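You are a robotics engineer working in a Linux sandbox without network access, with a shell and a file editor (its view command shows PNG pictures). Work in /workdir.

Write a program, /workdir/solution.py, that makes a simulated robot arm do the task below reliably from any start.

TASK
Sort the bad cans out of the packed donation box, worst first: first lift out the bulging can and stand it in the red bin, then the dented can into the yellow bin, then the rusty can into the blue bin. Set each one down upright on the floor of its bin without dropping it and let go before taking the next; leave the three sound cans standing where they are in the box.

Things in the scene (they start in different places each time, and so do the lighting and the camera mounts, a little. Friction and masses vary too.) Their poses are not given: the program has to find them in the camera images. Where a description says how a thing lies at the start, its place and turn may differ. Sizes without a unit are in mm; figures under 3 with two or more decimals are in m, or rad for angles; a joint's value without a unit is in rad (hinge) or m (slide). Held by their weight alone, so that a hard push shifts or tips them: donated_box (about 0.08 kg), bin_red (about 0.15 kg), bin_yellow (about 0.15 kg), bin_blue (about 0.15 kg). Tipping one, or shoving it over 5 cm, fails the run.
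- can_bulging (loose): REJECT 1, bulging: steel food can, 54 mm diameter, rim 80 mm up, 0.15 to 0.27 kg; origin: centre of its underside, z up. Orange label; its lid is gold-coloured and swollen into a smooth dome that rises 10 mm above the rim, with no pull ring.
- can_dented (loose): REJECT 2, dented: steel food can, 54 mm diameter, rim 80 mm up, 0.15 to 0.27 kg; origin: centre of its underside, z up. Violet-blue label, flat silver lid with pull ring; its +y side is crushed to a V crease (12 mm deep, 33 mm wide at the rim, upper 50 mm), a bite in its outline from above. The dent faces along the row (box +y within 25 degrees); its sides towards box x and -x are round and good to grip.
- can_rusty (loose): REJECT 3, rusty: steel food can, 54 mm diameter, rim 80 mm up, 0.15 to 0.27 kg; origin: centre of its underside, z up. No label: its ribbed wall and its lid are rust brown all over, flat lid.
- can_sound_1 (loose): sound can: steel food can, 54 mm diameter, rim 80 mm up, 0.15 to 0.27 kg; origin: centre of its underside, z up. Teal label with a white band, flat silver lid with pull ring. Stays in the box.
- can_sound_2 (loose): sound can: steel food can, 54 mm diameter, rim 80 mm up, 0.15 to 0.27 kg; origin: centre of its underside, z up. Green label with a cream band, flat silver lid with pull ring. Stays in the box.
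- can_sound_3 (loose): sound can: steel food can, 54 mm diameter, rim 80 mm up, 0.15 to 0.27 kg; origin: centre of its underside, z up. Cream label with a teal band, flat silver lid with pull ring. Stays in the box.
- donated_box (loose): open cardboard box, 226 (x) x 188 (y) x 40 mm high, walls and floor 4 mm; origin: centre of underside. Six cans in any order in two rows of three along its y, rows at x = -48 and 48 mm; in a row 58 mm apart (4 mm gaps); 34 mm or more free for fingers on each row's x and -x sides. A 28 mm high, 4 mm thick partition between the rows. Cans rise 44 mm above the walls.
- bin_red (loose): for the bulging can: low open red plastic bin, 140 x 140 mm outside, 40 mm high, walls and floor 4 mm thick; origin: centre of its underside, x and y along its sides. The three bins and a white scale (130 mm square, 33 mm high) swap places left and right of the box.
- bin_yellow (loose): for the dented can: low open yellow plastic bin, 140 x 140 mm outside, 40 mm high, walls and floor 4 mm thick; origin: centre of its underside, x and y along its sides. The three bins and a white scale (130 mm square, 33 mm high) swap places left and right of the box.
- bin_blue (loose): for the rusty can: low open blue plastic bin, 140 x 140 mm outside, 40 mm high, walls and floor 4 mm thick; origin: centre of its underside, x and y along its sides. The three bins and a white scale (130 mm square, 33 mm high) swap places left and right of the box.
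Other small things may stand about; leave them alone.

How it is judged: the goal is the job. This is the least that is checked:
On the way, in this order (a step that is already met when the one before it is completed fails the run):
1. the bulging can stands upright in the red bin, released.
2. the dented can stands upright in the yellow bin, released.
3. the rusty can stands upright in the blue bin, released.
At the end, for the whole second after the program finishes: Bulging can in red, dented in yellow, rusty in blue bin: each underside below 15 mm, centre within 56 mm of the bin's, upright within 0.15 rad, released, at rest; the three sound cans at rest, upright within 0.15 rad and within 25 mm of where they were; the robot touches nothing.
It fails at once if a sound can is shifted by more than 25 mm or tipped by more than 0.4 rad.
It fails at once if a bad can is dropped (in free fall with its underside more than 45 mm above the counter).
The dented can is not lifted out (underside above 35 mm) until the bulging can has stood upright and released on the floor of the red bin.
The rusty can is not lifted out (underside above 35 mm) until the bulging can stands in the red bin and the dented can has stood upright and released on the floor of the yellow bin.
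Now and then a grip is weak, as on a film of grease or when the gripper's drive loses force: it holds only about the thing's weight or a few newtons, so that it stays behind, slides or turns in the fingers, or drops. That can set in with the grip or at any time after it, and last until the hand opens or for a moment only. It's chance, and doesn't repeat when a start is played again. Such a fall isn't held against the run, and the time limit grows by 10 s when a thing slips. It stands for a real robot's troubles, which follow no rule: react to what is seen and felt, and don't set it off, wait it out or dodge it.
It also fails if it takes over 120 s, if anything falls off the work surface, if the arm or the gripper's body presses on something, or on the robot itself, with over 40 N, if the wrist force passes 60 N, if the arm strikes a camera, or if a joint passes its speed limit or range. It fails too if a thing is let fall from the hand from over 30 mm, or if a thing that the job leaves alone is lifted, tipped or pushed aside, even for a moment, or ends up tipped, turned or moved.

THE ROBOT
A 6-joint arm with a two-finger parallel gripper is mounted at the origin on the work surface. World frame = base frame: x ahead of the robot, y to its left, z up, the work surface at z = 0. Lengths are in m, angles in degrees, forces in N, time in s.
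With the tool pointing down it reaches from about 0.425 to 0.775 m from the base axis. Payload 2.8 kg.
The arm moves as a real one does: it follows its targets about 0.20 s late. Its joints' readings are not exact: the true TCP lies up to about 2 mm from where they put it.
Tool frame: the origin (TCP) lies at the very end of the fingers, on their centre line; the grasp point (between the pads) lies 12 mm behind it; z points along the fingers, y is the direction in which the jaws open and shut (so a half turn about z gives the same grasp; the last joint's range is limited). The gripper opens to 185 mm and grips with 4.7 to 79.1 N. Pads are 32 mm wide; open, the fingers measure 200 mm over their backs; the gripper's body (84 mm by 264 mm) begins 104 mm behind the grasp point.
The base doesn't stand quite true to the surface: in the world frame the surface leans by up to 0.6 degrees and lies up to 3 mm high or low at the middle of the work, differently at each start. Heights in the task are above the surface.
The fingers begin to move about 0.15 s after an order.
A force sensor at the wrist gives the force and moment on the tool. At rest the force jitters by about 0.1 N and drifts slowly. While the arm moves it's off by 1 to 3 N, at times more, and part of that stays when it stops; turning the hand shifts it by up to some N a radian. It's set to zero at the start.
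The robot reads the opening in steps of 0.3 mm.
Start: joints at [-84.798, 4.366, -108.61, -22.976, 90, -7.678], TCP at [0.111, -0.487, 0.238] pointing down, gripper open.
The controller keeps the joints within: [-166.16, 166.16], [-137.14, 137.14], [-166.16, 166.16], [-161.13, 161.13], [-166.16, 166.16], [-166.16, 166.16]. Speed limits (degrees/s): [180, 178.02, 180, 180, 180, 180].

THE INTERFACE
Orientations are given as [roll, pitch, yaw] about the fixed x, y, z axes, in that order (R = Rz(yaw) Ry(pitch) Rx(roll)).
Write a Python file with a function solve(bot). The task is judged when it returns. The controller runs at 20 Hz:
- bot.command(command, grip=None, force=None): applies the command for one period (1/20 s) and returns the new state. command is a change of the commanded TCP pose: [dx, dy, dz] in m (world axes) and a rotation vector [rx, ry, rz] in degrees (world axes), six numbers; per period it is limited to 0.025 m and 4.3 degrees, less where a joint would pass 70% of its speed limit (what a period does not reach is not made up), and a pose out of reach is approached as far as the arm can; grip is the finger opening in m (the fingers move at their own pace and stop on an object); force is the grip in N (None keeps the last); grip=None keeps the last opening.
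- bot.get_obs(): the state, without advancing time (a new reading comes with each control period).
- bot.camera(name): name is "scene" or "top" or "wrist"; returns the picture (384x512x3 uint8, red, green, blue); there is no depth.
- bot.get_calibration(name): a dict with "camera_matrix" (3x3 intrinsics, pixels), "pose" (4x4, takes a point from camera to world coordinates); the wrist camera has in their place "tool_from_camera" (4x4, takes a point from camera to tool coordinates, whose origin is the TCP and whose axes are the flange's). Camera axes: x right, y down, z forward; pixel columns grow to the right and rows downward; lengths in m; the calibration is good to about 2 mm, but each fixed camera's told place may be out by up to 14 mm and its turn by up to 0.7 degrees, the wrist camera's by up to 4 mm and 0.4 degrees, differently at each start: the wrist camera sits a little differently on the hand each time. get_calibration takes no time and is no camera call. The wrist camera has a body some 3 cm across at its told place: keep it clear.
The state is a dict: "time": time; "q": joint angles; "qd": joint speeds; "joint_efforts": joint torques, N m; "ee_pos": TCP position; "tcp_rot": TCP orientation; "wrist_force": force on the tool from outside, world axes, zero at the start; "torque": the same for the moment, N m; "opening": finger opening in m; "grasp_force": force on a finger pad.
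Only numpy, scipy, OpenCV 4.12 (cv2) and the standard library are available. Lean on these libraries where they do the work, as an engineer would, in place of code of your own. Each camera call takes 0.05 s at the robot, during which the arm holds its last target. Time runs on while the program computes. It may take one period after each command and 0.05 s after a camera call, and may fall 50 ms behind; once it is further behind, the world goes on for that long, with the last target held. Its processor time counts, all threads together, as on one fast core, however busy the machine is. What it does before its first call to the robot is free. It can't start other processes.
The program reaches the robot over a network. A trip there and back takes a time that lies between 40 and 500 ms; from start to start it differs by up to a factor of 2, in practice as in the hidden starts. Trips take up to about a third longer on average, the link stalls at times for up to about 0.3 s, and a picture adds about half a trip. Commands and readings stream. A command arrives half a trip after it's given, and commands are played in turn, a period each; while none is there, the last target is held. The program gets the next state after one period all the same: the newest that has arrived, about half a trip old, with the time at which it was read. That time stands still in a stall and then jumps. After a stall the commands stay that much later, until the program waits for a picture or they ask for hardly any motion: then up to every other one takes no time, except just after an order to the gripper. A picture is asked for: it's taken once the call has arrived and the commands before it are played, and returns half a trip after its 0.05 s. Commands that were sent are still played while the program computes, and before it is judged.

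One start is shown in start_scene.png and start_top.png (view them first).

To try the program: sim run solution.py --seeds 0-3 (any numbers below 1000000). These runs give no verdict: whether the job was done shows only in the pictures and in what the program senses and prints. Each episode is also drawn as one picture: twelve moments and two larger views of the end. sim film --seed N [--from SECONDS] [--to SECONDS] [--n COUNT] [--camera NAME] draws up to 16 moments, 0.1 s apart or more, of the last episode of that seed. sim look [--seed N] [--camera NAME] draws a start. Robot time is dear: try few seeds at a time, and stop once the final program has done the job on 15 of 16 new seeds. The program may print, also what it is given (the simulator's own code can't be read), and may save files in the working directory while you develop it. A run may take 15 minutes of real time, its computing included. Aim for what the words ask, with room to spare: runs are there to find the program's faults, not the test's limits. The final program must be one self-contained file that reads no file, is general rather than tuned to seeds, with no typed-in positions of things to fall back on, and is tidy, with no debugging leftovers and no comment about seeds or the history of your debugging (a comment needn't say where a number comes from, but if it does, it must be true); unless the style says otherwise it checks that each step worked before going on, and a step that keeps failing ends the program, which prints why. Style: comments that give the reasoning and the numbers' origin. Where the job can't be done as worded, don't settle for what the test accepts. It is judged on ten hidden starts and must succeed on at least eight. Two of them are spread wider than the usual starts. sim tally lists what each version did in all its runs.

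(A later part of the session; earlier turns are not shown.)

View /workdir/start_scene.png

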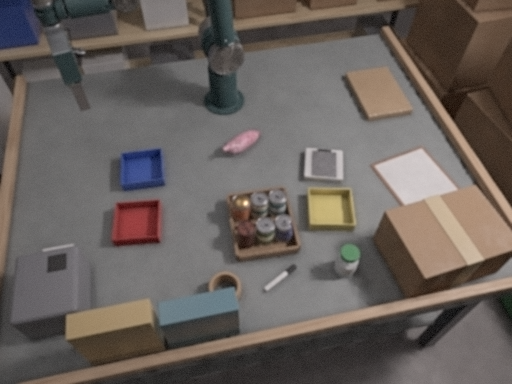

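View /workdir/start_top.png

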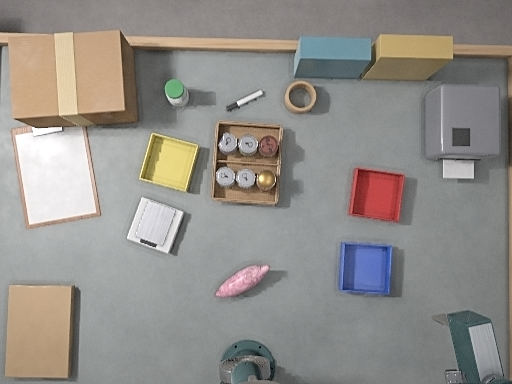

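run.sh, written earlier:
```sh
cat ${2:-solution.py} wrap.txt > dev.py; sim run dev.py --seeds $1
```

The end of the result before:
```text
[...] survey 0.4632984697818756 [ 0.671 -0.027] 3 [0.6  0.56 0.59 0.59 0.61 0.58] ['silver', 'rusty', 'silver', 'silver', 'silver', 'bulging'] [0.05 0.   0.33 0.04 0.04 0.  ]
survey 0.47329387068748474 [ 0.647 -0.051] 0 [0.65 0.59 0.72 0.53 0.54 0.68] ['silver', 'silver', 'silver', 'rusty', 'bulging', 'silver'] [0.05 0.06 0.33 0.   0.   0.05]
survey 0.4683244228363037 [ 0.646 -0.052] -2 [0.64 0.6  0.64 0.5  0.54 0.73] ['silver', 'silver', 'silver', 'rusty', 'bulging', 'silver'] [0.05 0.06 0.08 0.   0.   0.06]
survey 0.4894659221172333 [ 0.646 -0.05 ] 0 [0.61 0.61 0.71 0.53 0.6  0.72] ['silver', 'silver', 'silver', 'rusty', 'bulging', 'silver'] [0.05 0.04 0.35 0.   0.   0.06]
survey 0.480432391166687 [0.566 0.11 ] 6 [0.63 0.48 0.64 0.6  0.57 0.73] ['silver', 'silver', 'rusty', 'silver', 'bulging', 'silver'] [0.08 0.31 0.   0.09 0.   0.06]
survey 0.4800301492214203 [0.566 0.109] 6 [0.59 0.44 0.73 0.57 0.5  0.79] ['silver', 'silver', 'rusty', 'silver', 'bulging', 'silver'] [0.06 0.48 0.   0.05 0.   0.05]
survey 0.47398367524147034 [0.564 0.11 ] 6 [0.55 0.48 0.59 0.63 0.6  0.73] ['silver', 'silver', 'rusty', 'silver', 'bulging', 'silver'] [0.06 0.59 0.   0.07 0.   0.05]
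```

```bash
cd /workdir; bash run.sh 0-3
```

```text
seed 0: ran (55.53 s, 0.17 s of it while the program computed)
  peaks (forces smoothed over 0.04 s; joint_speed as a share of its limit): {'wrist_N': 18.57, 'joint_speed': 0.46}
  printed:
    d/r_02962a4a.pkl
    box (0.5738887190818787, array([0.638, 0.084]), 12) 0.48500871658325195 [0.634 0.084] 10
    red [[0.01, 0.367, 0.313], [0.305, 0.7, 0.039]]
    yellow [[0.016, 0.408, -0.295], [0.17, 0.908, -0.462]]
    blue [[0.009, 0.55, 0.327]]
    survey 0.4985058307647705 [0.626 0.079] 12 [0.65 0.63 0.59 0.58 0.56 0.65] ['silver', 'silver', 'silver', 'rusty', 'bulging', 'silver'] [0.06 0.1  0.07 0.   0.   0.36]
    shift [-0.00852368 -0.00413429]
    bulging [ 0.0002 -0.0011] 0.4411813020706177
      grip True
      hand t=8.9 [0.8 0.5] 0.45 0.0534 40.0 [ -1.8 -10.5   0.2]
      hand t=9.9 [1.1 0.3] 0.44 0.0534 40.0 [ -2.3 -10.7  -2.5]
      hand t=11.5 [1.5 0.3] 0.43 0.0534 40.0 [ -2.1 -10.5  -2.6]
      hand t=15.2 [0.6 0.3] 0.5 0.0534 40.0 [-6.1 -7.1 -2.4]
      touch True 0.04060000000000007 0.04446484569592481
      placed [0.0027 0.0024] 0.5078963041305542 bulging
    dented [ 0.0014 -0.0035] 0.49069908261299133
      grip True
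      hand t=25.7 [ 0.6 -0.4] 0.48 0.053 40.0 [ -2.4 -10.4   0.5]
      hand t=26.7 [ 0.6 -0.5] 0.47 0.053 40.0 [ -2.3 -10.4  -1.8]
      hand t=28.7 [ 1.1 -0.9] 0.45 0.053 40.0 [ -1.9 -10.3  -1.8]
      hand t=33.4 [ 2.  -2.3] 0.45 0.053 40.0 [-3.5 -0.5 -1.4]
      touch True 0.03700000000000009 0.04058140855356456
      placed [ 0.0047 -0.0051] 0.5056938529014587 silver
    rusty [ 0.0005 -0.0004] 0.6372671723365784
      grip True
      hand t=44.7 [-0.9 -2.1] 0.59 0.0534 40.0 [ -2.1 -10.6  -0.9]
      hand t=45.8 [-1.  -2.1] 0.6 0.0534 40.0 [ -2.3 -10.3  -2.1]
      hand t=47.4 [-1.5 -1.6] 0.63 0.0534 40.0 [ -2.2 -10.2  -2.1]
      hand t=50.5 [-0.6 -1.4] 0.57 0.0534 40.0 [-6.4 -5.7 -2.1]
      touch True 0.04780000000000002 0.05150641166618971
      placed [ 0.0018 -0.    ] 0.7288458943367004 rusty
seed 1: ran (55.28 s, 0.17 s of it while the program computed)
  peaks (forces smoothed over 0.04 s; joint_speed as a share of its limit): {'wrist_N': 16.78, 'joint_speed': 0.34}
  printed:
    d/r_027c8fa4.pkl
    box (0.5294830203056335, array([ 0.662, -0.012]), 6) 0.6492874026298523 [ 0.658 -0.012] 4
    red [[0.009, 0.582, -0.216], [0.323, 0.612, -0.02]]
    yellow [[0.007, 0.337, 0.348], [0.14, 0.893, -0.434]]
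    blue [[0.01, 0.364, -0.236]]
    survey 0.47174420952796936 [ 0.67  -0.032] 4 [0.59 0.5  0.57 0.63 0.61 0.56] ['silver', 'rusty', 'silver', 'silver', 'silver', 'bulging'] [0.04 0.   0.26 0.03 0.04 0.  ]
    shift [ 0.01302449 -0.01973072]
    bulging [-0.0002  0.0011] 0.4588205814361572
      grip True
      hand t=8.8 [1.3 1.4] 0.42 0.0534 40.0 [-5.   6.1  2.7]
      hand t=9.8 [0.4 1.7] 0.47 0.0534 40.0 [-4.   6.2 -1.9]
      hand t=11.5 [0.8 0.8] 0.43 0.0534 40.0 [-3.7  6.  -2.1]
      hand t=15.1 [14.1 -0.1] 0.5 0.0534 40.0 [ 1.3  3.1 -1.9]
      touch True 0.04060000000000007 0.044333214429608137
      placed [0.0038 0.0029] 0.5076611042022705 bulging
    dented [-0.0049 -0.004 ] 0.49758458137512207
      grip True
      hand t=25.5 [2.7 2.4] 0.41 0.0534 31.4 [-4.1  6.3  0.8]
      hand t=26.6 [3.4 2.3] 0.41 0.0534 31.4 [-3.8  6.2 -1.6]
      hand t=28.2 [3.9 2. ] 0.37 0.0534 31.4 [-3.6  6.1 -1.6]
      hand t=32.0 [1.8 2.4] 0.46 0.0534 31.4 [-0.9  6.3 -1.4]
      touch True 0.04140000000000006 0.04503980110222302
      placed [-0.0018  0.0031] 0.550025224685669 silver
    rusty [0.0004 0.0008] 0.5446826219558716
      grip True
      hand t=42.8 [1.6 4. ] 0.55 0.0534 40.0 [-4.3  5.9  2. ]
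      hand t=43.9 [1.2 3.4] 0.56 0.0534 40.0 [-3.7  5.8 -1.9]
      hand t=45.6 [0.9 3.9] 0.6 0.0534 40.0 [-3.7  5.9 -2.2]
      hand t=49.5 [ 0.3 -0.9] 0.61 0.0534 40.0 [ 1.4  2.1 -2.1]
      touch True 0.04180000000000006 0.04548597597692236
      placed [0.0039 0.0009] 0.6985793113708496 rusty
seed 2: ran (54.16 s, 0.12 s of it while the program computed)
  peaks (forces smoothed over 0.04 s; joint_speed as a share of its limit): {'wrist_N': 13.57, 'joint_speed': 0.51}
  printed:
    d/r_0282ac41.pkl
    box (0.5385386943817139, array([0.566, 0.08 ]), 12) 0.40441083908081055 [0.56  0.082] 10
    red [[0.009, 0.418, 0.331], [0.294, 0.605, 0.152]]
    yellow [[0.006, 0.459, -0.27], [0.187, 0.91, -0.464]]
    blue [[0.006, 0.623, 0.333]]
    survey 0.461605042219162 [0.554 0.077] 10 [0.63 0.6  0.63 0.49 0.6  0.51] ['silver', 'silver', 'silver', 'silver', 'bulging', 'rusty'] [0.08 0.1  0.06 0.5  0.   0.  ]
    shift [-0.00636929 -0.00483357]
    bulging [0.0005 0.0006] 0.590678334236145
      grip True
      hand t=8.6 [ 0.6 -0.1] 0.56 0.0534 40.0 [-2.2  1.2 -0.8]
      hand t=9.6 [ 1.5 -1. ] 0.52 0.0534 40.0 [-2.2  1.1 -1.8]
      hand t=11.2 [ 2.3 -1.4] 0.51 0.0534 40.0 [-2.2  1.1 -1.7]
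      hand t=14.3 [1.1 0.9] 0.54 0.0534 40.0 [-1.   1.8 -1.8]
      touch True 0.041000000000000064 0.04445055342713096
      placed [0.0034 0.001 ] 0.5688996315002441 bulging
    dented [0.0005 0.0007] 0.41608887910842896
      grip True
      hand t=24.7 [ 4.5 -0.1] 0.39 0.0534 29.9 [-2.3  0.9 -0.3]
      hand t=25.8 [4.6 0.1] 0.37 0.0534 29.9 [-2.3  1.1 -1.5]
      hand t=27.4 [ 2.4 -2.3] 0.39 0.0534 29.9 [-2.4  1.3 -1.8]
      hand t=31.3 [ 1.1 -0.8] 0.48 0.0534 29.9 [ 0.1  0.8 -1.5]
      touch True 0.03620000000000009 0.04048361734484248
      placed [ 0.0046 -0.0042] 0.500555157661438 silver
    rusty [-0.     -0.0018] 0.6439518928527832
      grip True
      hand t=42.8 [ 0.5 -0.2] 0.54 0.0534 40.0 [-1.9  1.4 -0.3]
      hand t=44.0 [ 0.6 -0.1] 0.54 0.0534 40.0 [-2.5  1.2 -2.4]
      hand t=45.8 [ 0.7 -0.1] 0.59 0.0534 40.0 [-2.3  1.2 -2.6]
      hand t=48.5 [ 1.2 -0.2] 0.58 0.0534 40.0 [-0.8  1.9 -2.3]
      touch True 0.04060000000000007 0.044318615213957864
      placed [ 0.0029 -0.0002] 0.7520449161529541 rusty
seed 3: ran (51.87 s, 0.17 s of it while the program computed)
  peaks (forces smoothed over 0.04 s; joint_speed as a share of its limit): {'wrist_N': 17.16, 'joint_speed': 0.51}
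  printed:
    d/r_0284ee4f.pkl
    box (0.6487875580787659, array([0.566, 0.1  ]), 6) 0.5241373181343079 [0.564 0.1  ] 6
    red [[0.006, 0.435, -0.284], [0.31, 0.514, 0.159]]
    yellow [[0.007, 0.332, 0.266], [0.203, 0.916, -0.484]]
    blue [[0.007, 0.663, -0.246]]
    survey 0.4545716941356659 [0.564 0.109] 6 [0.54 0.52 0.54 0.59 0.59 0.63] ['silver', 'silver', 'rusty', 'silver', 'bulging', 'silver'] [0.07 1.1  0.   0.07 0.   0.06]
    shift [-0.00013434  0.00956552]
    bulging [ 0.0001 -0.    ] 0.5692053437232971
      grip True
      hand t=8.2 [ 0.9 -0.4] 0.42 0.0534 39.9 [-2.2 -1.7  0.4]
      hand t=9.2 [ 1.7 -0.4] 0.43 0.0534 39.9 [-1.7 -1.6 -2.3]
      hand t=10.7 [ 1.9 -0.1] 0.45 0.0534 39.9 [-1.5 -1.5 -2.6]
      hand t=14.5 [-0.6 -3.9] 0.43 0.0534 39.9 [-0.7  0.4 -2.5]
      touch True 0.037400000000000086 0.040612151981818355
      placed [ 0.0014 -0.    ] 0.5995920896530151 bulging
    dented [0.0002 0.0038] 0.41309550404548645
      grip True
      hand t=25.2 [-5.  -1.2] 0.38 0.053 39.9 [-2.6 -1.4  0.9]
      hand t=26.2 [-2.8  1.8] 0.47 0.053 39.9 [-1.3 -1.2 -2.4]
      hand t=27.7 [-2.7  2.9] 0.38 0.053 39.9 [-1.4 -1.6 -2.5]
      hand t=30.6 [-1.8  2.4] 0.44 0.053 39.9 [-1.7 -0.5 -2.4]
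      touch True 0.03860000000000008 0.04186421008681862
      placed [-0.0017 -0.001 ] 0.561333417892456 silver
    rusty [ 0.0009 -0.0001] 0.6322941780090332
      grip True
      hand t=39.9 [0.8 0.5] 0.54 0.0534 39.9 [-1.9 -1.5  0.6]
      hand t=40.9 [0.7 0.5] 0.59 0.0534 39.9 [-1.6 -1.2 -2.2]
      hand t=42.4 [1.2 0.9] 0.54 0.0534 39.9 [-1.4 -1.4 -2.3]
      hand t=46.2 [ 1.8 -1.4] 0.58 0.0534 39.9 [-1.   0.2 -2.3]
      touch True 0.03980000000000007 0.04359588348225391
      placed [ 0.0025 -0.0012] 0.6451795101165771 rusty
seed 0 drawn, picture: /workdir/pics/film_23_0.png
seed 1 drawn, picture: /workdir/pics/film_23_1.png
seed 2 drawn, picture: /workdir/pics/film_23_2.png
seed 3 drawn, picture: /workdir/pics/film_23_3.png
4 run
```

View /workdir/pics/film_23_1.png

```bash
cd /workdir; cat > show.py <<'E'
import sys,pickle,cv2,numpy as np
log,pics=pickle.load(open(sys.argv[1],'rb'))
I=[]
for n,im,c,o in pics[int(sys.argv[2]) if len(sys.argv)>2 else 0:][:16]:
    im=im.copy();cv2.putText(im,'%.1f z%.3f'%(o['time'],o['ee_pos'][2]),(5,375),0,.7,(255,255,0),2);I.append(im)
while len(I)%4:I.append(I[0]*0)
cv2.imwrite('m.png',np.vstack([np.hstack(I[i:i+4]) for i in range(0,len(I),4)])[...,::-1])
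E
python3 show.py d/r_027c8fa4.pkl 1
cat > tr.py <<'E'
import sys,pickle,numpy as np
np.set_printoptions(precision=2,suppress=True,linewidth=200)
log,pics=pickle.load(open(sys.argv[1],'rb'))
for c,k,o in log:
    if float(sys.argv[2])<o['time']<float(sys.argv[3]): print('%.2f'%o['time'],(c[:3]*1e3).round(1),(o['ee_pos']*1e3).round(1),o['wrist_force'],o['torque'],'%.1f %.1f'%(o['opening']*1e3,o['grasp_force']),k or '')
E
python3 tr.py d/r_027c8fa4.pkl 15 19.5; python3 tr.py d/r_02962a4a.pkl 50.4 52.8
```

View /workdir/m.png

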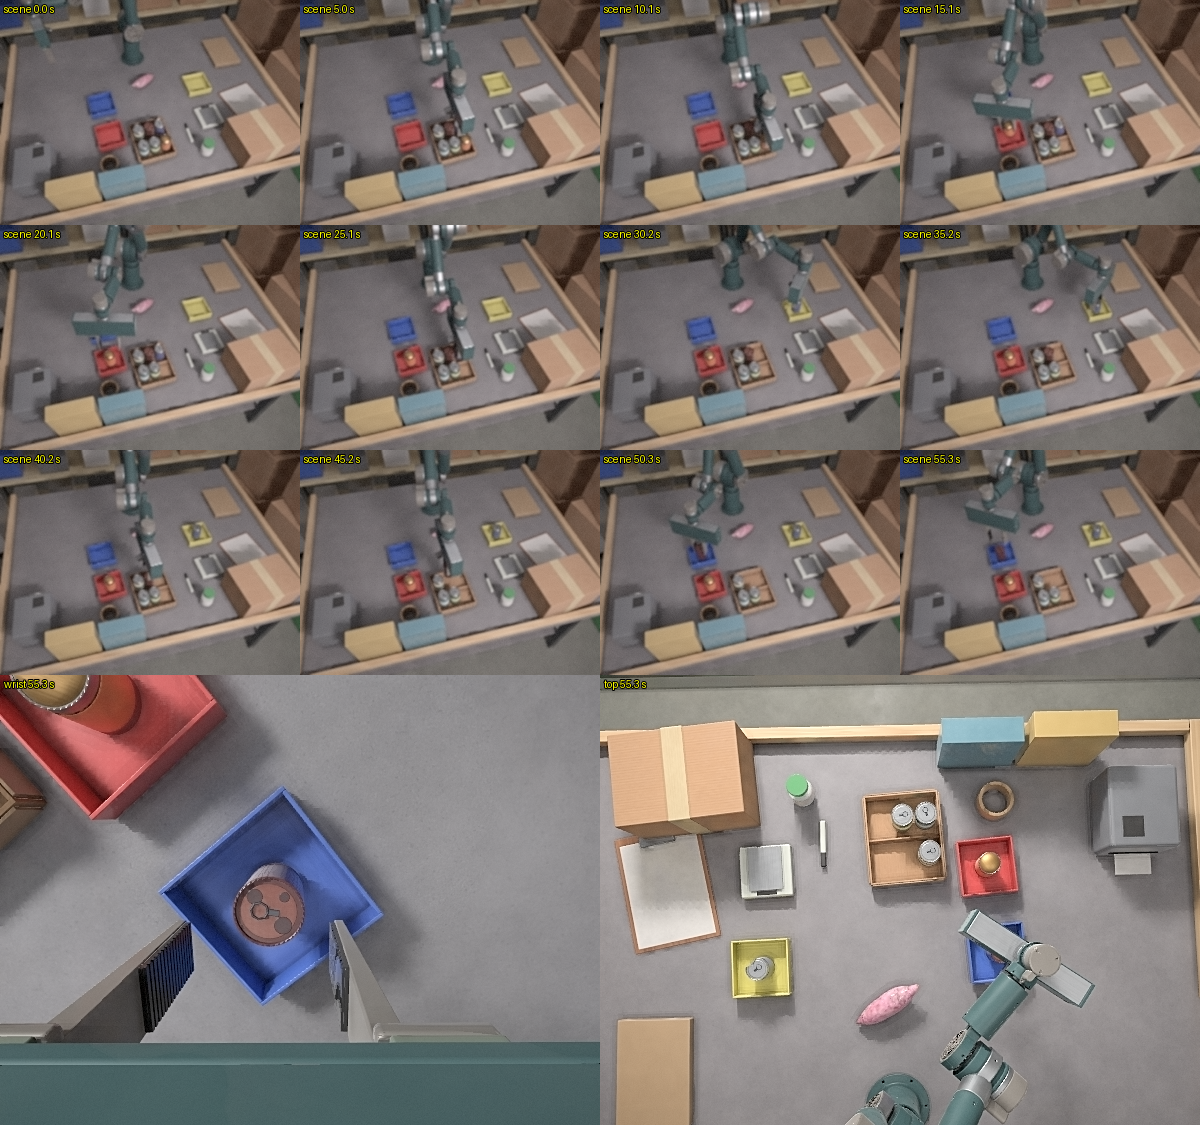

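```text
15.16 [ 0. -0. -1.] [ 594.9 -236.6   88. ] [ 1.46  3.05 -1.88] [ 0.03 -0.01  0.05] 53.4 40.0 
15.21 [ 0.   0.  -2.7] [ 594.9 -236.6   88. ] [ 1.36  2.92 -1.98] [ 0.02 -0.01  0.05] 53.4 40.0 
15.27 [ 0.  0. -4.] [ 594.9 -236.6   87.9] [ 1.34  3.14 -1.89] [ 0.03 -0.01  0.06] 53.4 40.0 
15.31 [ 0.   0.  -4.9] [ 594.8 -236.7   87.9] [ 1.41  3.09 -2.05] [ 0.03 -0.    0.07] 53.4 40.0 
15.36 [ 0.   0.  -5.3] [ 594.9 -236.7   87.8] [ 1.54  3.03 -1.72] [ 0.05 -0.01  0.05] 53.4 40.0 
15.41 [ 0.   0.  -5.3] [ 595.1 -236.9   87.3] [ 1.65  3.06 -1.25] [ 0.05 -0.    0.05] 53.4 40.0 
15.46 [ 0.   0.  -4.9] [ 595.3 -237.    86. ] [ 1.41  2.99 -1.04] [ 0.03 -0.02  0.06] 53.4 40.0 
15.50 [ 0.  0. -4.] [ 595.4 -237.    84.1] [ 1.73  3.05 -1.22] [ 0.03 -0.02  0.06] 53.4 40.0 
15.56 [ 0.   0.  -2.7] [ 595.4 -237.    79.9] [ 1.48  2.86 -1.19] [ 0.03 -0.02  0.06] 53.4 40.0 
15.61 [ 0.  0. -1.] [ 595.2 -236.9   75.4] [ 1.39  3.   -1.9 ] [ 0.03 -0.01  0.06] 53.4 40.0 
15.66 [0. 0. 0.] [ 594.9 -236.7   70.3] [ 1.17  3.53 -2.1 ] [ 0.02 -0.02  0.06] 53.4 40.0 
15.71 [0. 0. 0.] [ 594.6 -236.6   65.2] [ 1.06  3.05 -2.62] [ 0.03 -0.    0.07] 53.4 40.0 
15.76 [0. 0. 0.] [ 594.3 -236.4   60.6] [ 1.52  3.59 -3.19] [ 0.04 -0.02  0.05] 53.4 40.0 
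15.80 [0. 0. 0.] [ 594.  -236.3   57.3] [ 1.56  3.1  -3.26] [ 0.03 -0.02  0.05] 53.4 40.0 
15.86 [0. 0. 0.] [ 593.9 -236.2   54.2] [ 1.06  3.09 -2.85] [ 0.02 -0.01  0.05] 53.4 40.0 
15.91 [0. 0. 0.] [ 594.  -236.3   52.8] [ 1.41  3.27 -2.76] [ 0.03 -0.02  0.05] 53.4 40.0 
15.96 [0. 0. 0.] [ 594.3 -236.4   52.4] [ 1.34  3.04 -2.12] [ 0.03 -0.02  0.05] 53.4 40.0 
16.01 [0. 0. 0.] [ 594.6 -236.6   52.3] [ 1.47  2.83 -1.96] [ 0.02 -0.02  0.05] 53.4 40.0 
16.06 [0. 0. 0.] [ 594.8 -236.7   52.4] [ 1.44  2.8  -2.08] [ 0.02 -0.02  0.06] 53.4 40.0 
16.12 [0. 0. 0.] [ 595.  -236.8   52.5] [ 1.37  2.96 -1.94] [ 0.02 -0.03  0.06] 53.4 40.0 
16.17 [ 0.   0.  -0.4] [ 595.  -236.8   52.4] [ 1.44  3.08 -1.78] [ 0.03 -0.01  0.05] 53.4 40.0 
16.22 [ 0.   0.  -0.4] [ 595.  -236.8   52.3] [ 1.36  2.86 -1.86] [ 0.04 -0.02  0.06] 53.4 40.0 
16.26 [ 0.   0.  -0.4] [ 594.9 -236.8   52.2] [ 1.43  3.03 -1.84] [ 0.03 -0.02  0.06] 53.4 40.0 
16.31 [ 0.   0.  -0.4] [ 594.9 -236.8   52.1] [ 1.37  3.13 -1.9 ] [ 0.03 -0.01  0.05] 53.4 40.0 
16.36 [ 0.   0.  -0.4] [ 594.9 -236.7   52. ] [ 1.38  3.05 -1.92] [ 0.03 -0.01  0.06] 53.4 40.0 
16.41 [ 0.   0.  -0.4] [ 594.9 -236.8   51.9] [ 1.38  3.   -1.75] [ 0.03 -0.01  0.05] 53.4 40.0 
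16.46 [ 0.   0.  -0.4] [ 594.9 -236.7   51.5] [ 1.38  3.02 -1.97] [ 0.04 -0.01  0.05] 53.4 40.0 
16.51 [ 0.   0.  -0.4] [ 594.8 -236.7   51.1] [ 1.27  2.91 -2.05] [ 0.03 -0.01  0.05] 53.4 40.0 
16.56 [ 0.   0.  -0.4] [ 594.8 -236.7   50.7] [ 1.42  3.08 -2.26] [ 0.03 -0.02  0.06] 53.4 40.0 
16.61 [ 0.   0.  -0.4] [ 594.8 -236.7   50.3] [ 1.45  3.07 -1.94] [ 0.03 -0.01  0.06] 53.4 40.0 
16.66 [ 0.   0.  -0.4] [ 594.8 -236.7   49.9] [ 1.39  3.13 -1.93] [ 0.03 -0.02  0.05] 53.4 40.0 
16.72 [ 0.   0.  -0.4] [ 594.8 -236.7   49.4] [ 1.39  3.21 -1.86] [ 0.03 -0.01  0.05] 53.4 40.0 
16.76 [ 0.   0.  -0.4] [ 594.8 -236.7   49.1] [ 1.38  3.07 -1.89] [ 0.03 -0.01  0.06] 53.4 40.0 
16.81 [ 0.   0.  -0.4] [ 594.8 -236.6   48.6] [ 1.35  3.18 -1.93] [ 0.03 -0.01  0.07] 53.4 40.0 
16.87 [ 0.   0.  -0.4] [ 594.8 -236.7   48.2] [ 1.58  3.1  -2.06] [ 0.03 -0.01  0.05] 53.4 40.0 
16.91 [ 0.   0.  -0.4] [ 594.8 -236.7   47.9] [ 1.52  3.01 -2.09] [ 0.04 -0.01  0.06] 53.4 40.0 
16.96 [ 0.   0.  -0.4] [ 594.8 -236.7   47.5] [ 1.54  3.01 -1.81] [ 0.02 -0.01  0.05] 53.4 40.0 
17.01 [ 0.   0.  -0.4] [ 594.7 -236.6   47. ] [ 1.44  3.   -1.91] [ 0.03 -0.02  0.05] 53.4 40.0 
17.07 [ 0.   0.  -0.4] [ 594.8 -236.7   46.6] [ 1.27  3.06 -2.07] [ 0.03 -0.    0.06] 53.4 40.0 
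17.11 [ 0.   0.  -0.4] [ 594.8 -236.7   46.3] [ 1.41  3.08 -1.9 ] [ 0.03 -0.01  0.06] 53.4 40.0 
17.16 [ 0.   0.  -0.4] [ 594.8 -236.7   45.9] [ 1.56  3.28 -1.83] [ 0.03 -0.01  0.06] 53.4 40.0 
17.21 [ 0.   0.  -0.4] [ 594.8 -236.7   45.5] [ 1.33  3.39 -2.04] [ 0.02 -0.02  0.06] 53.4 40.0 
17.26 [ 0.   0.  -0.4] [ 594.8 -236.7   45.1] [ 1.32  2.94 -2.06] [ 0.02 -0.02  0.06] 53.4 40.0 
17.31 [ 0.   0.  -0.4] [ 594.8 -236.7   44.7] [ 1.59  3.09 -2.15] [ 0.03 -0.01  0.05] 53.4 40.0 
17.37 [ 0.   0.  -0.4] [ 594.9 -236.7   44.4] [1.24 3.41 0.67] [0.11 0.14 0.05] 53.4 40.0 
17.41 [ 0.   0.  -0.4] [ 595.1 -236.9   44.3] [0.67 3.43 2.23] [0.07 0.25 0.02] 53.4 40.0 
17.46 [0. 0. 0.] [ 595.4 -237.    44.3] [0.51 3.75 4.51] [0.09 0.37 0.04] 53.4 40.0 {'grip': 0.082}
17.51 [0. 0. 0.] [ 595.6 -237.1   44.3] [0.14 4.03 6.42] [0.13 0.49 0.03] 53.4 40.0 
17.56 [0. 0. 0.] [ 595.9 -237.3   44.3] [-0.29  4.29  8.41] [0.14 0.6  0.02] 53.4 40.0 
17.62 [0. 0. 0.] [ 596.2 -237.5   44.3] [-0.64  4.54 10.34] [0.15 0.68 0.01] 53.4 40.0 
17.67 [0. 0. 0.] [ 596.4 -237.5   44.2] [-0.8   4.53 11.41] [0.15 0.73 0.01] 53.4 40.0 
17.72 [0. 0. 0.] [ 596.2 -237.4   43.8] [ 1.3   4.05 -1.12] [0.08 0.03 0.05] 55.5 0.0 
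17.77 [0. 0. 0.] [ 595.7 -237.2   42.8] [ 1.03  3.36 -0.56] [0.05 0.02 0.07] 62.4 0.0 
17.81 [0. 0. 0.] [ 595.3 -236.9   42.1] [ 1.5   3.27 -0.05] [ 0.04 -0.01  0.04] 69.3 0.0 
17.87 [0. 0. 0.] [ 595.  -236.8   41.5] [ 1.74  3.32 -0.07] [ 0.04 -0.02  0.06] 78.0 0.0 
17.92 [0. 0. 0.] [ 594.9 -236.8   41.4] [1.74 3.26 0.01] [ 0.04 -0.02  0.06] 80.5 0.0 
17.96 [0.  0.  1.1] [ 594.9 -236.8   41.4] [ 1.55  3.15 -0.06] [ 0.02 -0.02  0.06] 81.4 0.0 
18.00 [0.  0.  3.2] [ 594.9 -236.7   41.4] [1.56 3.2  0.16] [ 0.03 -0.    0.05] 81.7 0.0 
18.06 [0. 0. 5.] [ 594.9 -236.8   41.4] [1.66 3.16 0.12] [ 0.04 -0.01  0.06] 82.1 0.0 
18.10 [0.  0.  6.5] [ 594.9 -236.7   41.4] [1.69 3.14 0.13] [ 0.03 -0.02  0.06] 82.1 0.0 
18.16 [0.  0.  7.7] [ 594.9 -236.8   41.4] [1.55 3.01 0.08] [ 0.03 -0.02  0.06] 82.1 0.0 
18.21 [0.  0.  8.6] [ 594.7 -236.7   41.3] [2.13 2.93 0.68] [-0.01 -0.08  0.05] 82.1 0.0 
18.26 [0.  0.  9.2] [ 593.5 -236.    41.1] [ 2.1   3.15 -0.82] [ 0.02 -0.03  0.06] 82.1 0.0 
18.31 [0.  0.  9.5] [ 592.  -235.3   42.5] [ 1.83  3.14 -1.5 ] [ 0.03 -0.04  0.06] 82.1 0.0 
18.36 [0.  0.  9.5] [ 591.  -234.7   46.2] [ 1.18  3.26 -1.76] [0.05 0.01 0.05] 82.1 0.0 
18.41 [0.  0.  9.2] [ 591.2 -234.8   52.5] [ 2.04  2.71 -1.09] [ 0.04 -0.02  0.06] 82.1 0.0 
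18.47 [0.  0.  8.6] [ 591.9 -235.1   61.7] [1.66 3.05 0.12] [ 0.03 -0.03  0.05] 82.1 0.0 
18.52 [0.  0.  7.7] [ 592.4 -235.4   70.1] [1.4  3.26 0.33] [ 0.01 -0.03  0.06] 82.1 0.0 
18.56 [0.  0.  6.5] [ 592.6 -235.5   77.4] [ 1.12  2.81 -0.05] [ 0.04 -0.03  0.06] 82.1 0.0 
18.61 [0. 0. 5.] [ 592.8 -235.6   86.3] [1.6  3.57 0.03] [ 0.02 -0.02  0.05] 82.1 0.0 
18.66 [0.  0.  3.2] [ 593.  -235.8   95.4] [ 1.52  2.81 -0.21] [ 0.03 -0.02  0.05] 82.1 0.0 
18.70 [0.  0.  1.1] [ 593.2 -235.9  102.8] [1.7  2.58 0.45] [ 0.02 -0.04  0.07] 82.1 0.0 
18.75 [0. 0. 0.] [ 593.4 -236.   111.2] [1.34 2.97 1.25] [ 0.03 -0.02  0.06] 82.1 0.0 
18.81 [0. 0. 0.] [ 593.6 -236.1  120.2] [1.49 3.05 0.68] [ 0.03 -0.03  0.06] 82.1 0.0 
18.86 [0. 0. 0.] [ 593.8 -236.2  126.8] [1.37 3.31 1.24] [ 0.03 -0.01  0.06] 82.1 0.0 
18.91 [0. 0. 0.] [ 594.  -236.3  132. ] [1.65 2.73 0.8 ] [ 0.03 -0.02  0.05] 82.1 0.0 
18.97 [0. 0. 0.] [ 594.1 -236.3  136.2] [1.42 3.22 0.66] [ 0.02 -0.02  0.06] 82.1 0.0 
19.02 [0. 0. 0.] [ 594.2 -236.4  138.4] [1.42 3.05 0.54] [ 0.03 -0.02  0.06] 82.1 0.0 
19.06 [0. 0. 0.] [ 594.2 -236.4  139.4] [1.35 3.04 0.12] [ 0.02 -0.01  0.06] 82.1 0.0 
19.12 [0. 0. 0.] [ 594.1 -236.3  140.2] [ 1.35  2.99 -0.14] [ 0.03 -0.02  0.05] 82.1 0.0 
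19.15 [0. 0. 0.] [ 594.1 -236.3  140.4] [ 1.48  2.86 -0.27] [ 0.03 -0.01  0.05] 82.1 0.0 
19.21 [0. 0. 0.] [ 594.1 -236.3  140.8] [ 1.43  3.05 -0.09] [ 0.03 -0.02  0.05] 82.1 0.0 
19.26 [0. 0. 0.] [ 594.2 -236.4  141.1] [ 1.6   2.82 -0.17] [ 0.02 -0.01  0.05] 82.1 0.0 
50.55 [ 0.  0. -1.] [541.3 322.5  88. ] [-6.42 -5.64 -2.13] [-0.17  0.21  0.08] 53.4 40.0 
50.60 [ 0.   0.  -2.7] [541.3 322.5  88. ] [-6.29 -5.76 -1.97] [-0.18  0.22  0.07] 53.4 40.0 
50.66 [ 0.  0. -4.] [541.3 322.5  87.9] [-6.26 -5.73 -2.01] [-0.18  0.22  0.07] 53.4 40.0 
50.71 [ 0.   0.  -4.9] [541.3 322.5  87.9] [-6.46 -5.8  -1.89] [-0.18  0.22  0.06] 53.4 40.0 
50.73 [ 0.   0.  -5.3] [541.4 322.5  87.8] [-6.51 -5.71 -1.69] [-0.17  0.23  0.08] 53.4 40.0 
50.73 [ 0.   0.  -5.3] [541.4 322.5  87.8] [-6.51 -5.71 -1.69] [-0.17  0.23  0.08] 53.4 40.0 
50.73 [ 0.   0.  -4.9] [541.4 322.5  87.8] [-6.51 -5.71 -1.69] [-0.17  0.23  0.08] 53.4 40.0 
50.91 [ 0.  0. -4.] [541.8 322.6  82.5] [-6.75 -5.82 -1.45] [-0.17  0.2   0.07] 53.4 40.0 
50.95 [ 0.   0.  -2.7] [541.3 322.4  79.8] [-6.52 -5.77 -2.69] [-0.18  0.22  0.08] 53.4 40.0 
51.00 [ 0.  0. -1.] [540.8 322.1  77.1] [-6.42 -5.8  -2.72] [-0.18  0.26  0.07] 53.4 40.0 
51.06 [0. 0. 0.] [541.1 322.3  74.8] [-6.57 -6.03 -1.81] [-0.19  0.24  0.07] 53.4 40.0 
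51.11 [0. 0. 0.] [541.6 322.5  72.4] [-6.57 -5.96 -1.52] [-0.17  0.2   0.06] 53.4 40.0 
51.16 [0. 0. 0.] [541.8 322.6  68.9] [-6.08 -5.61 -1.71] [-0.17  0.19  0.07] 53.4 40.0 
51.20 [0. 0. 0.] [541.7 322.5  65.4] [-5.67 -5.99 -1.61] [-0.16  0.2   0.07] 53.4 40.0 
51.26 [0. 0. 0.] [541.2 322.3  60.2] [-6.13 -5.92 -2.16] [-0.17  0.22  0.08] 53.4 40.0 
51.31 [0. 0. 0.] [540.7 322.1  56.5] [-6.19 -6.16 -2.23] [-0.18  0.22  0.07] 53.4 40.0 
51.35 [0. 0. 0.] [540.5 322.   54.2] [-6.41 -5.85 -2.94] [-0.18  0.23  0.07] 53.4 40.0 
51.40 [0. 0. 0.] [540.5 322.   52.7] [-6.59 -6.04 -2.63] [-0.18  0.22  0.07] 53.4 40.0 
51.46 [0. 0. 0.] [540.8 322.1  52.2] [-6.42 -5.75 -2.4 ] [-0.17  0.21  0.09] 53.4 40.0 
51.51 [0. 0. 0.] [541.1 322.3  52.2] [-6.23 -5.7  -2.07] [-0.17  0.21  0.07] 53.4 40.0 
51.56 [0. 0. 0.] [541.4 322.4  52.3] [-6.25 -5.67 -2.02] [-0.17  0.22  0.07] 53.4 40.0 
51.61 [0. 0. 0.] [541.5 322.5  52.4] [-6.16 -5.82 -1.77] [-0.17  0.22  0.06] 53.7 21.1 
51.66 [ 0.   0.  -0.4] [541.6 322.5  52.4] [-6.27 -5.84 -1.52] [-0.17  0.21  0.08] 53.7 15.7 
51.71 [ 0.   0.  -0.4] [541.5 322.5  52.3] [-6.44 -5.96 -2.63] [-0.19  0.25  0.07] 53.4 40.0 
51.76 [ 0.   0.  -0.4] [541.4 322.4  52.2] [-6.6  -5.9  -2.41] [-0.18  0.23  0.08] 53.4 40.0 
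51.81 [ 0.   0.  -0.4] [541.4 322.4  52. ] [-6.23 -5.96 -2.11] [-0.17  0.22  0.07] 53.4 40.0 
51.86 [ 0.   0.  -0.4] [541.4 322.4  51.9] [-6.36 -6.03 -2.09] [-0.18  0.22  0.07] 53.4 40.0 
51.91 [ 0.   0.  -0.4] [541.4 322.4  51.8] [-6.47 -5.78 -1.97] [-0.18  0.21  0.08] 53.4 40.0 
51.96 [ 0.   0.  -0.4] [541.5 322.5  51.5] [-6.83 -6.42  0.29] [-0.21  0.34  0.1 ] 53.4 40.0 
52.01 [ 0.   0.  -0.4] [541.7 322.6  51.5] [-7.33 -6.66  2.8 ] [-0.24  0.57  0.09] 53.4 40.0 
52.06 [0. 0. 0.] [542.  322.7  51.5] [-7.92 -6.59  4.8 ] [-0.25  0.68  0.1 ] 53.4 40.0 {'grip': 0.082}
52.11 [0. 0. 0.] [542.2 322.8  51.5] [-8.44 -6.89  7.21] [-0.29  0.83  0.11] 53.4 40.0 
52.16 [0. 0. 0.] [542.5 322.9  51.5] [-8.77 -7.19  8.95] [-0.3   0.95  0.13] 53.4 40.0 
52.21 [0. 0. 0.] [542.8 323.1  51.4] [-9.13 -7.21 10.56] [-0.31  1.04  0.13] 53.4 40.0 
52.25 [0. 0. 0.] [542.9 323.1  51.4] [-9.22 -7.42 11.47] [-0.3   1.1   0.12] 53.4 40.0 
52.31 [0. 0. 0.] [542.8 323.   51. ] [-6.58 -7.04 -0.93] [-0.29  0.23  0.07] 55.5 0.0 
52.36 [0. 0. 0.] [542.3 322.8  50. ] [-6.7  -6.04 -0.76] [-0.2   0.22  0.07] 62.4 0.0 
52.41 [0. 0. 0.] [541.7 322.6  49.2] [-6.59 -6.11 -0.08] [-0.19  0.24  0.08] 70.8 0.0 
52.45 [0. 0. 0.] [541.5 322.5  48.8] [-6.52 -5.99  0.34] [-0.17  0.23  0.08] 77.1 0.0 
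52.50 [0. 0. 0.] [541.5 322.4  48.6] [-6.32 -5.91 -0.04] [-0.16  0.21  0.08] 80.2 0.0 
52.56 [0.  0.  1.1] [541.5 322.5  48.6] [-6.28 -5.95  0.29] [-0.17  0.21  0.08] 81.4 0.0 
52.61 [0. 0. 3.] [541.4 322.4  48.5] [-6.33 -5.93  0.18] [-0.18  0.21  0.07] 81.7 0.0 
52.66 [0.  0.  4.6] [541.5 322.4  48.6] [-6.33 -5.82  0.01] [-0.17  0.21  0.08] 82.1 0.0 
52.71 [0. 0. 6.] [541.5 322.4  48.6] [-6.26 -5.94  0.08] [-0.17  0.2   0.07] 82.1 0.0 
52.76 [0.  0.  7.1] [541.4 322.4  48.6] [-6.21 -5.87  0.13] [-0.18  0.21  0.07] 82.1 0.0
```

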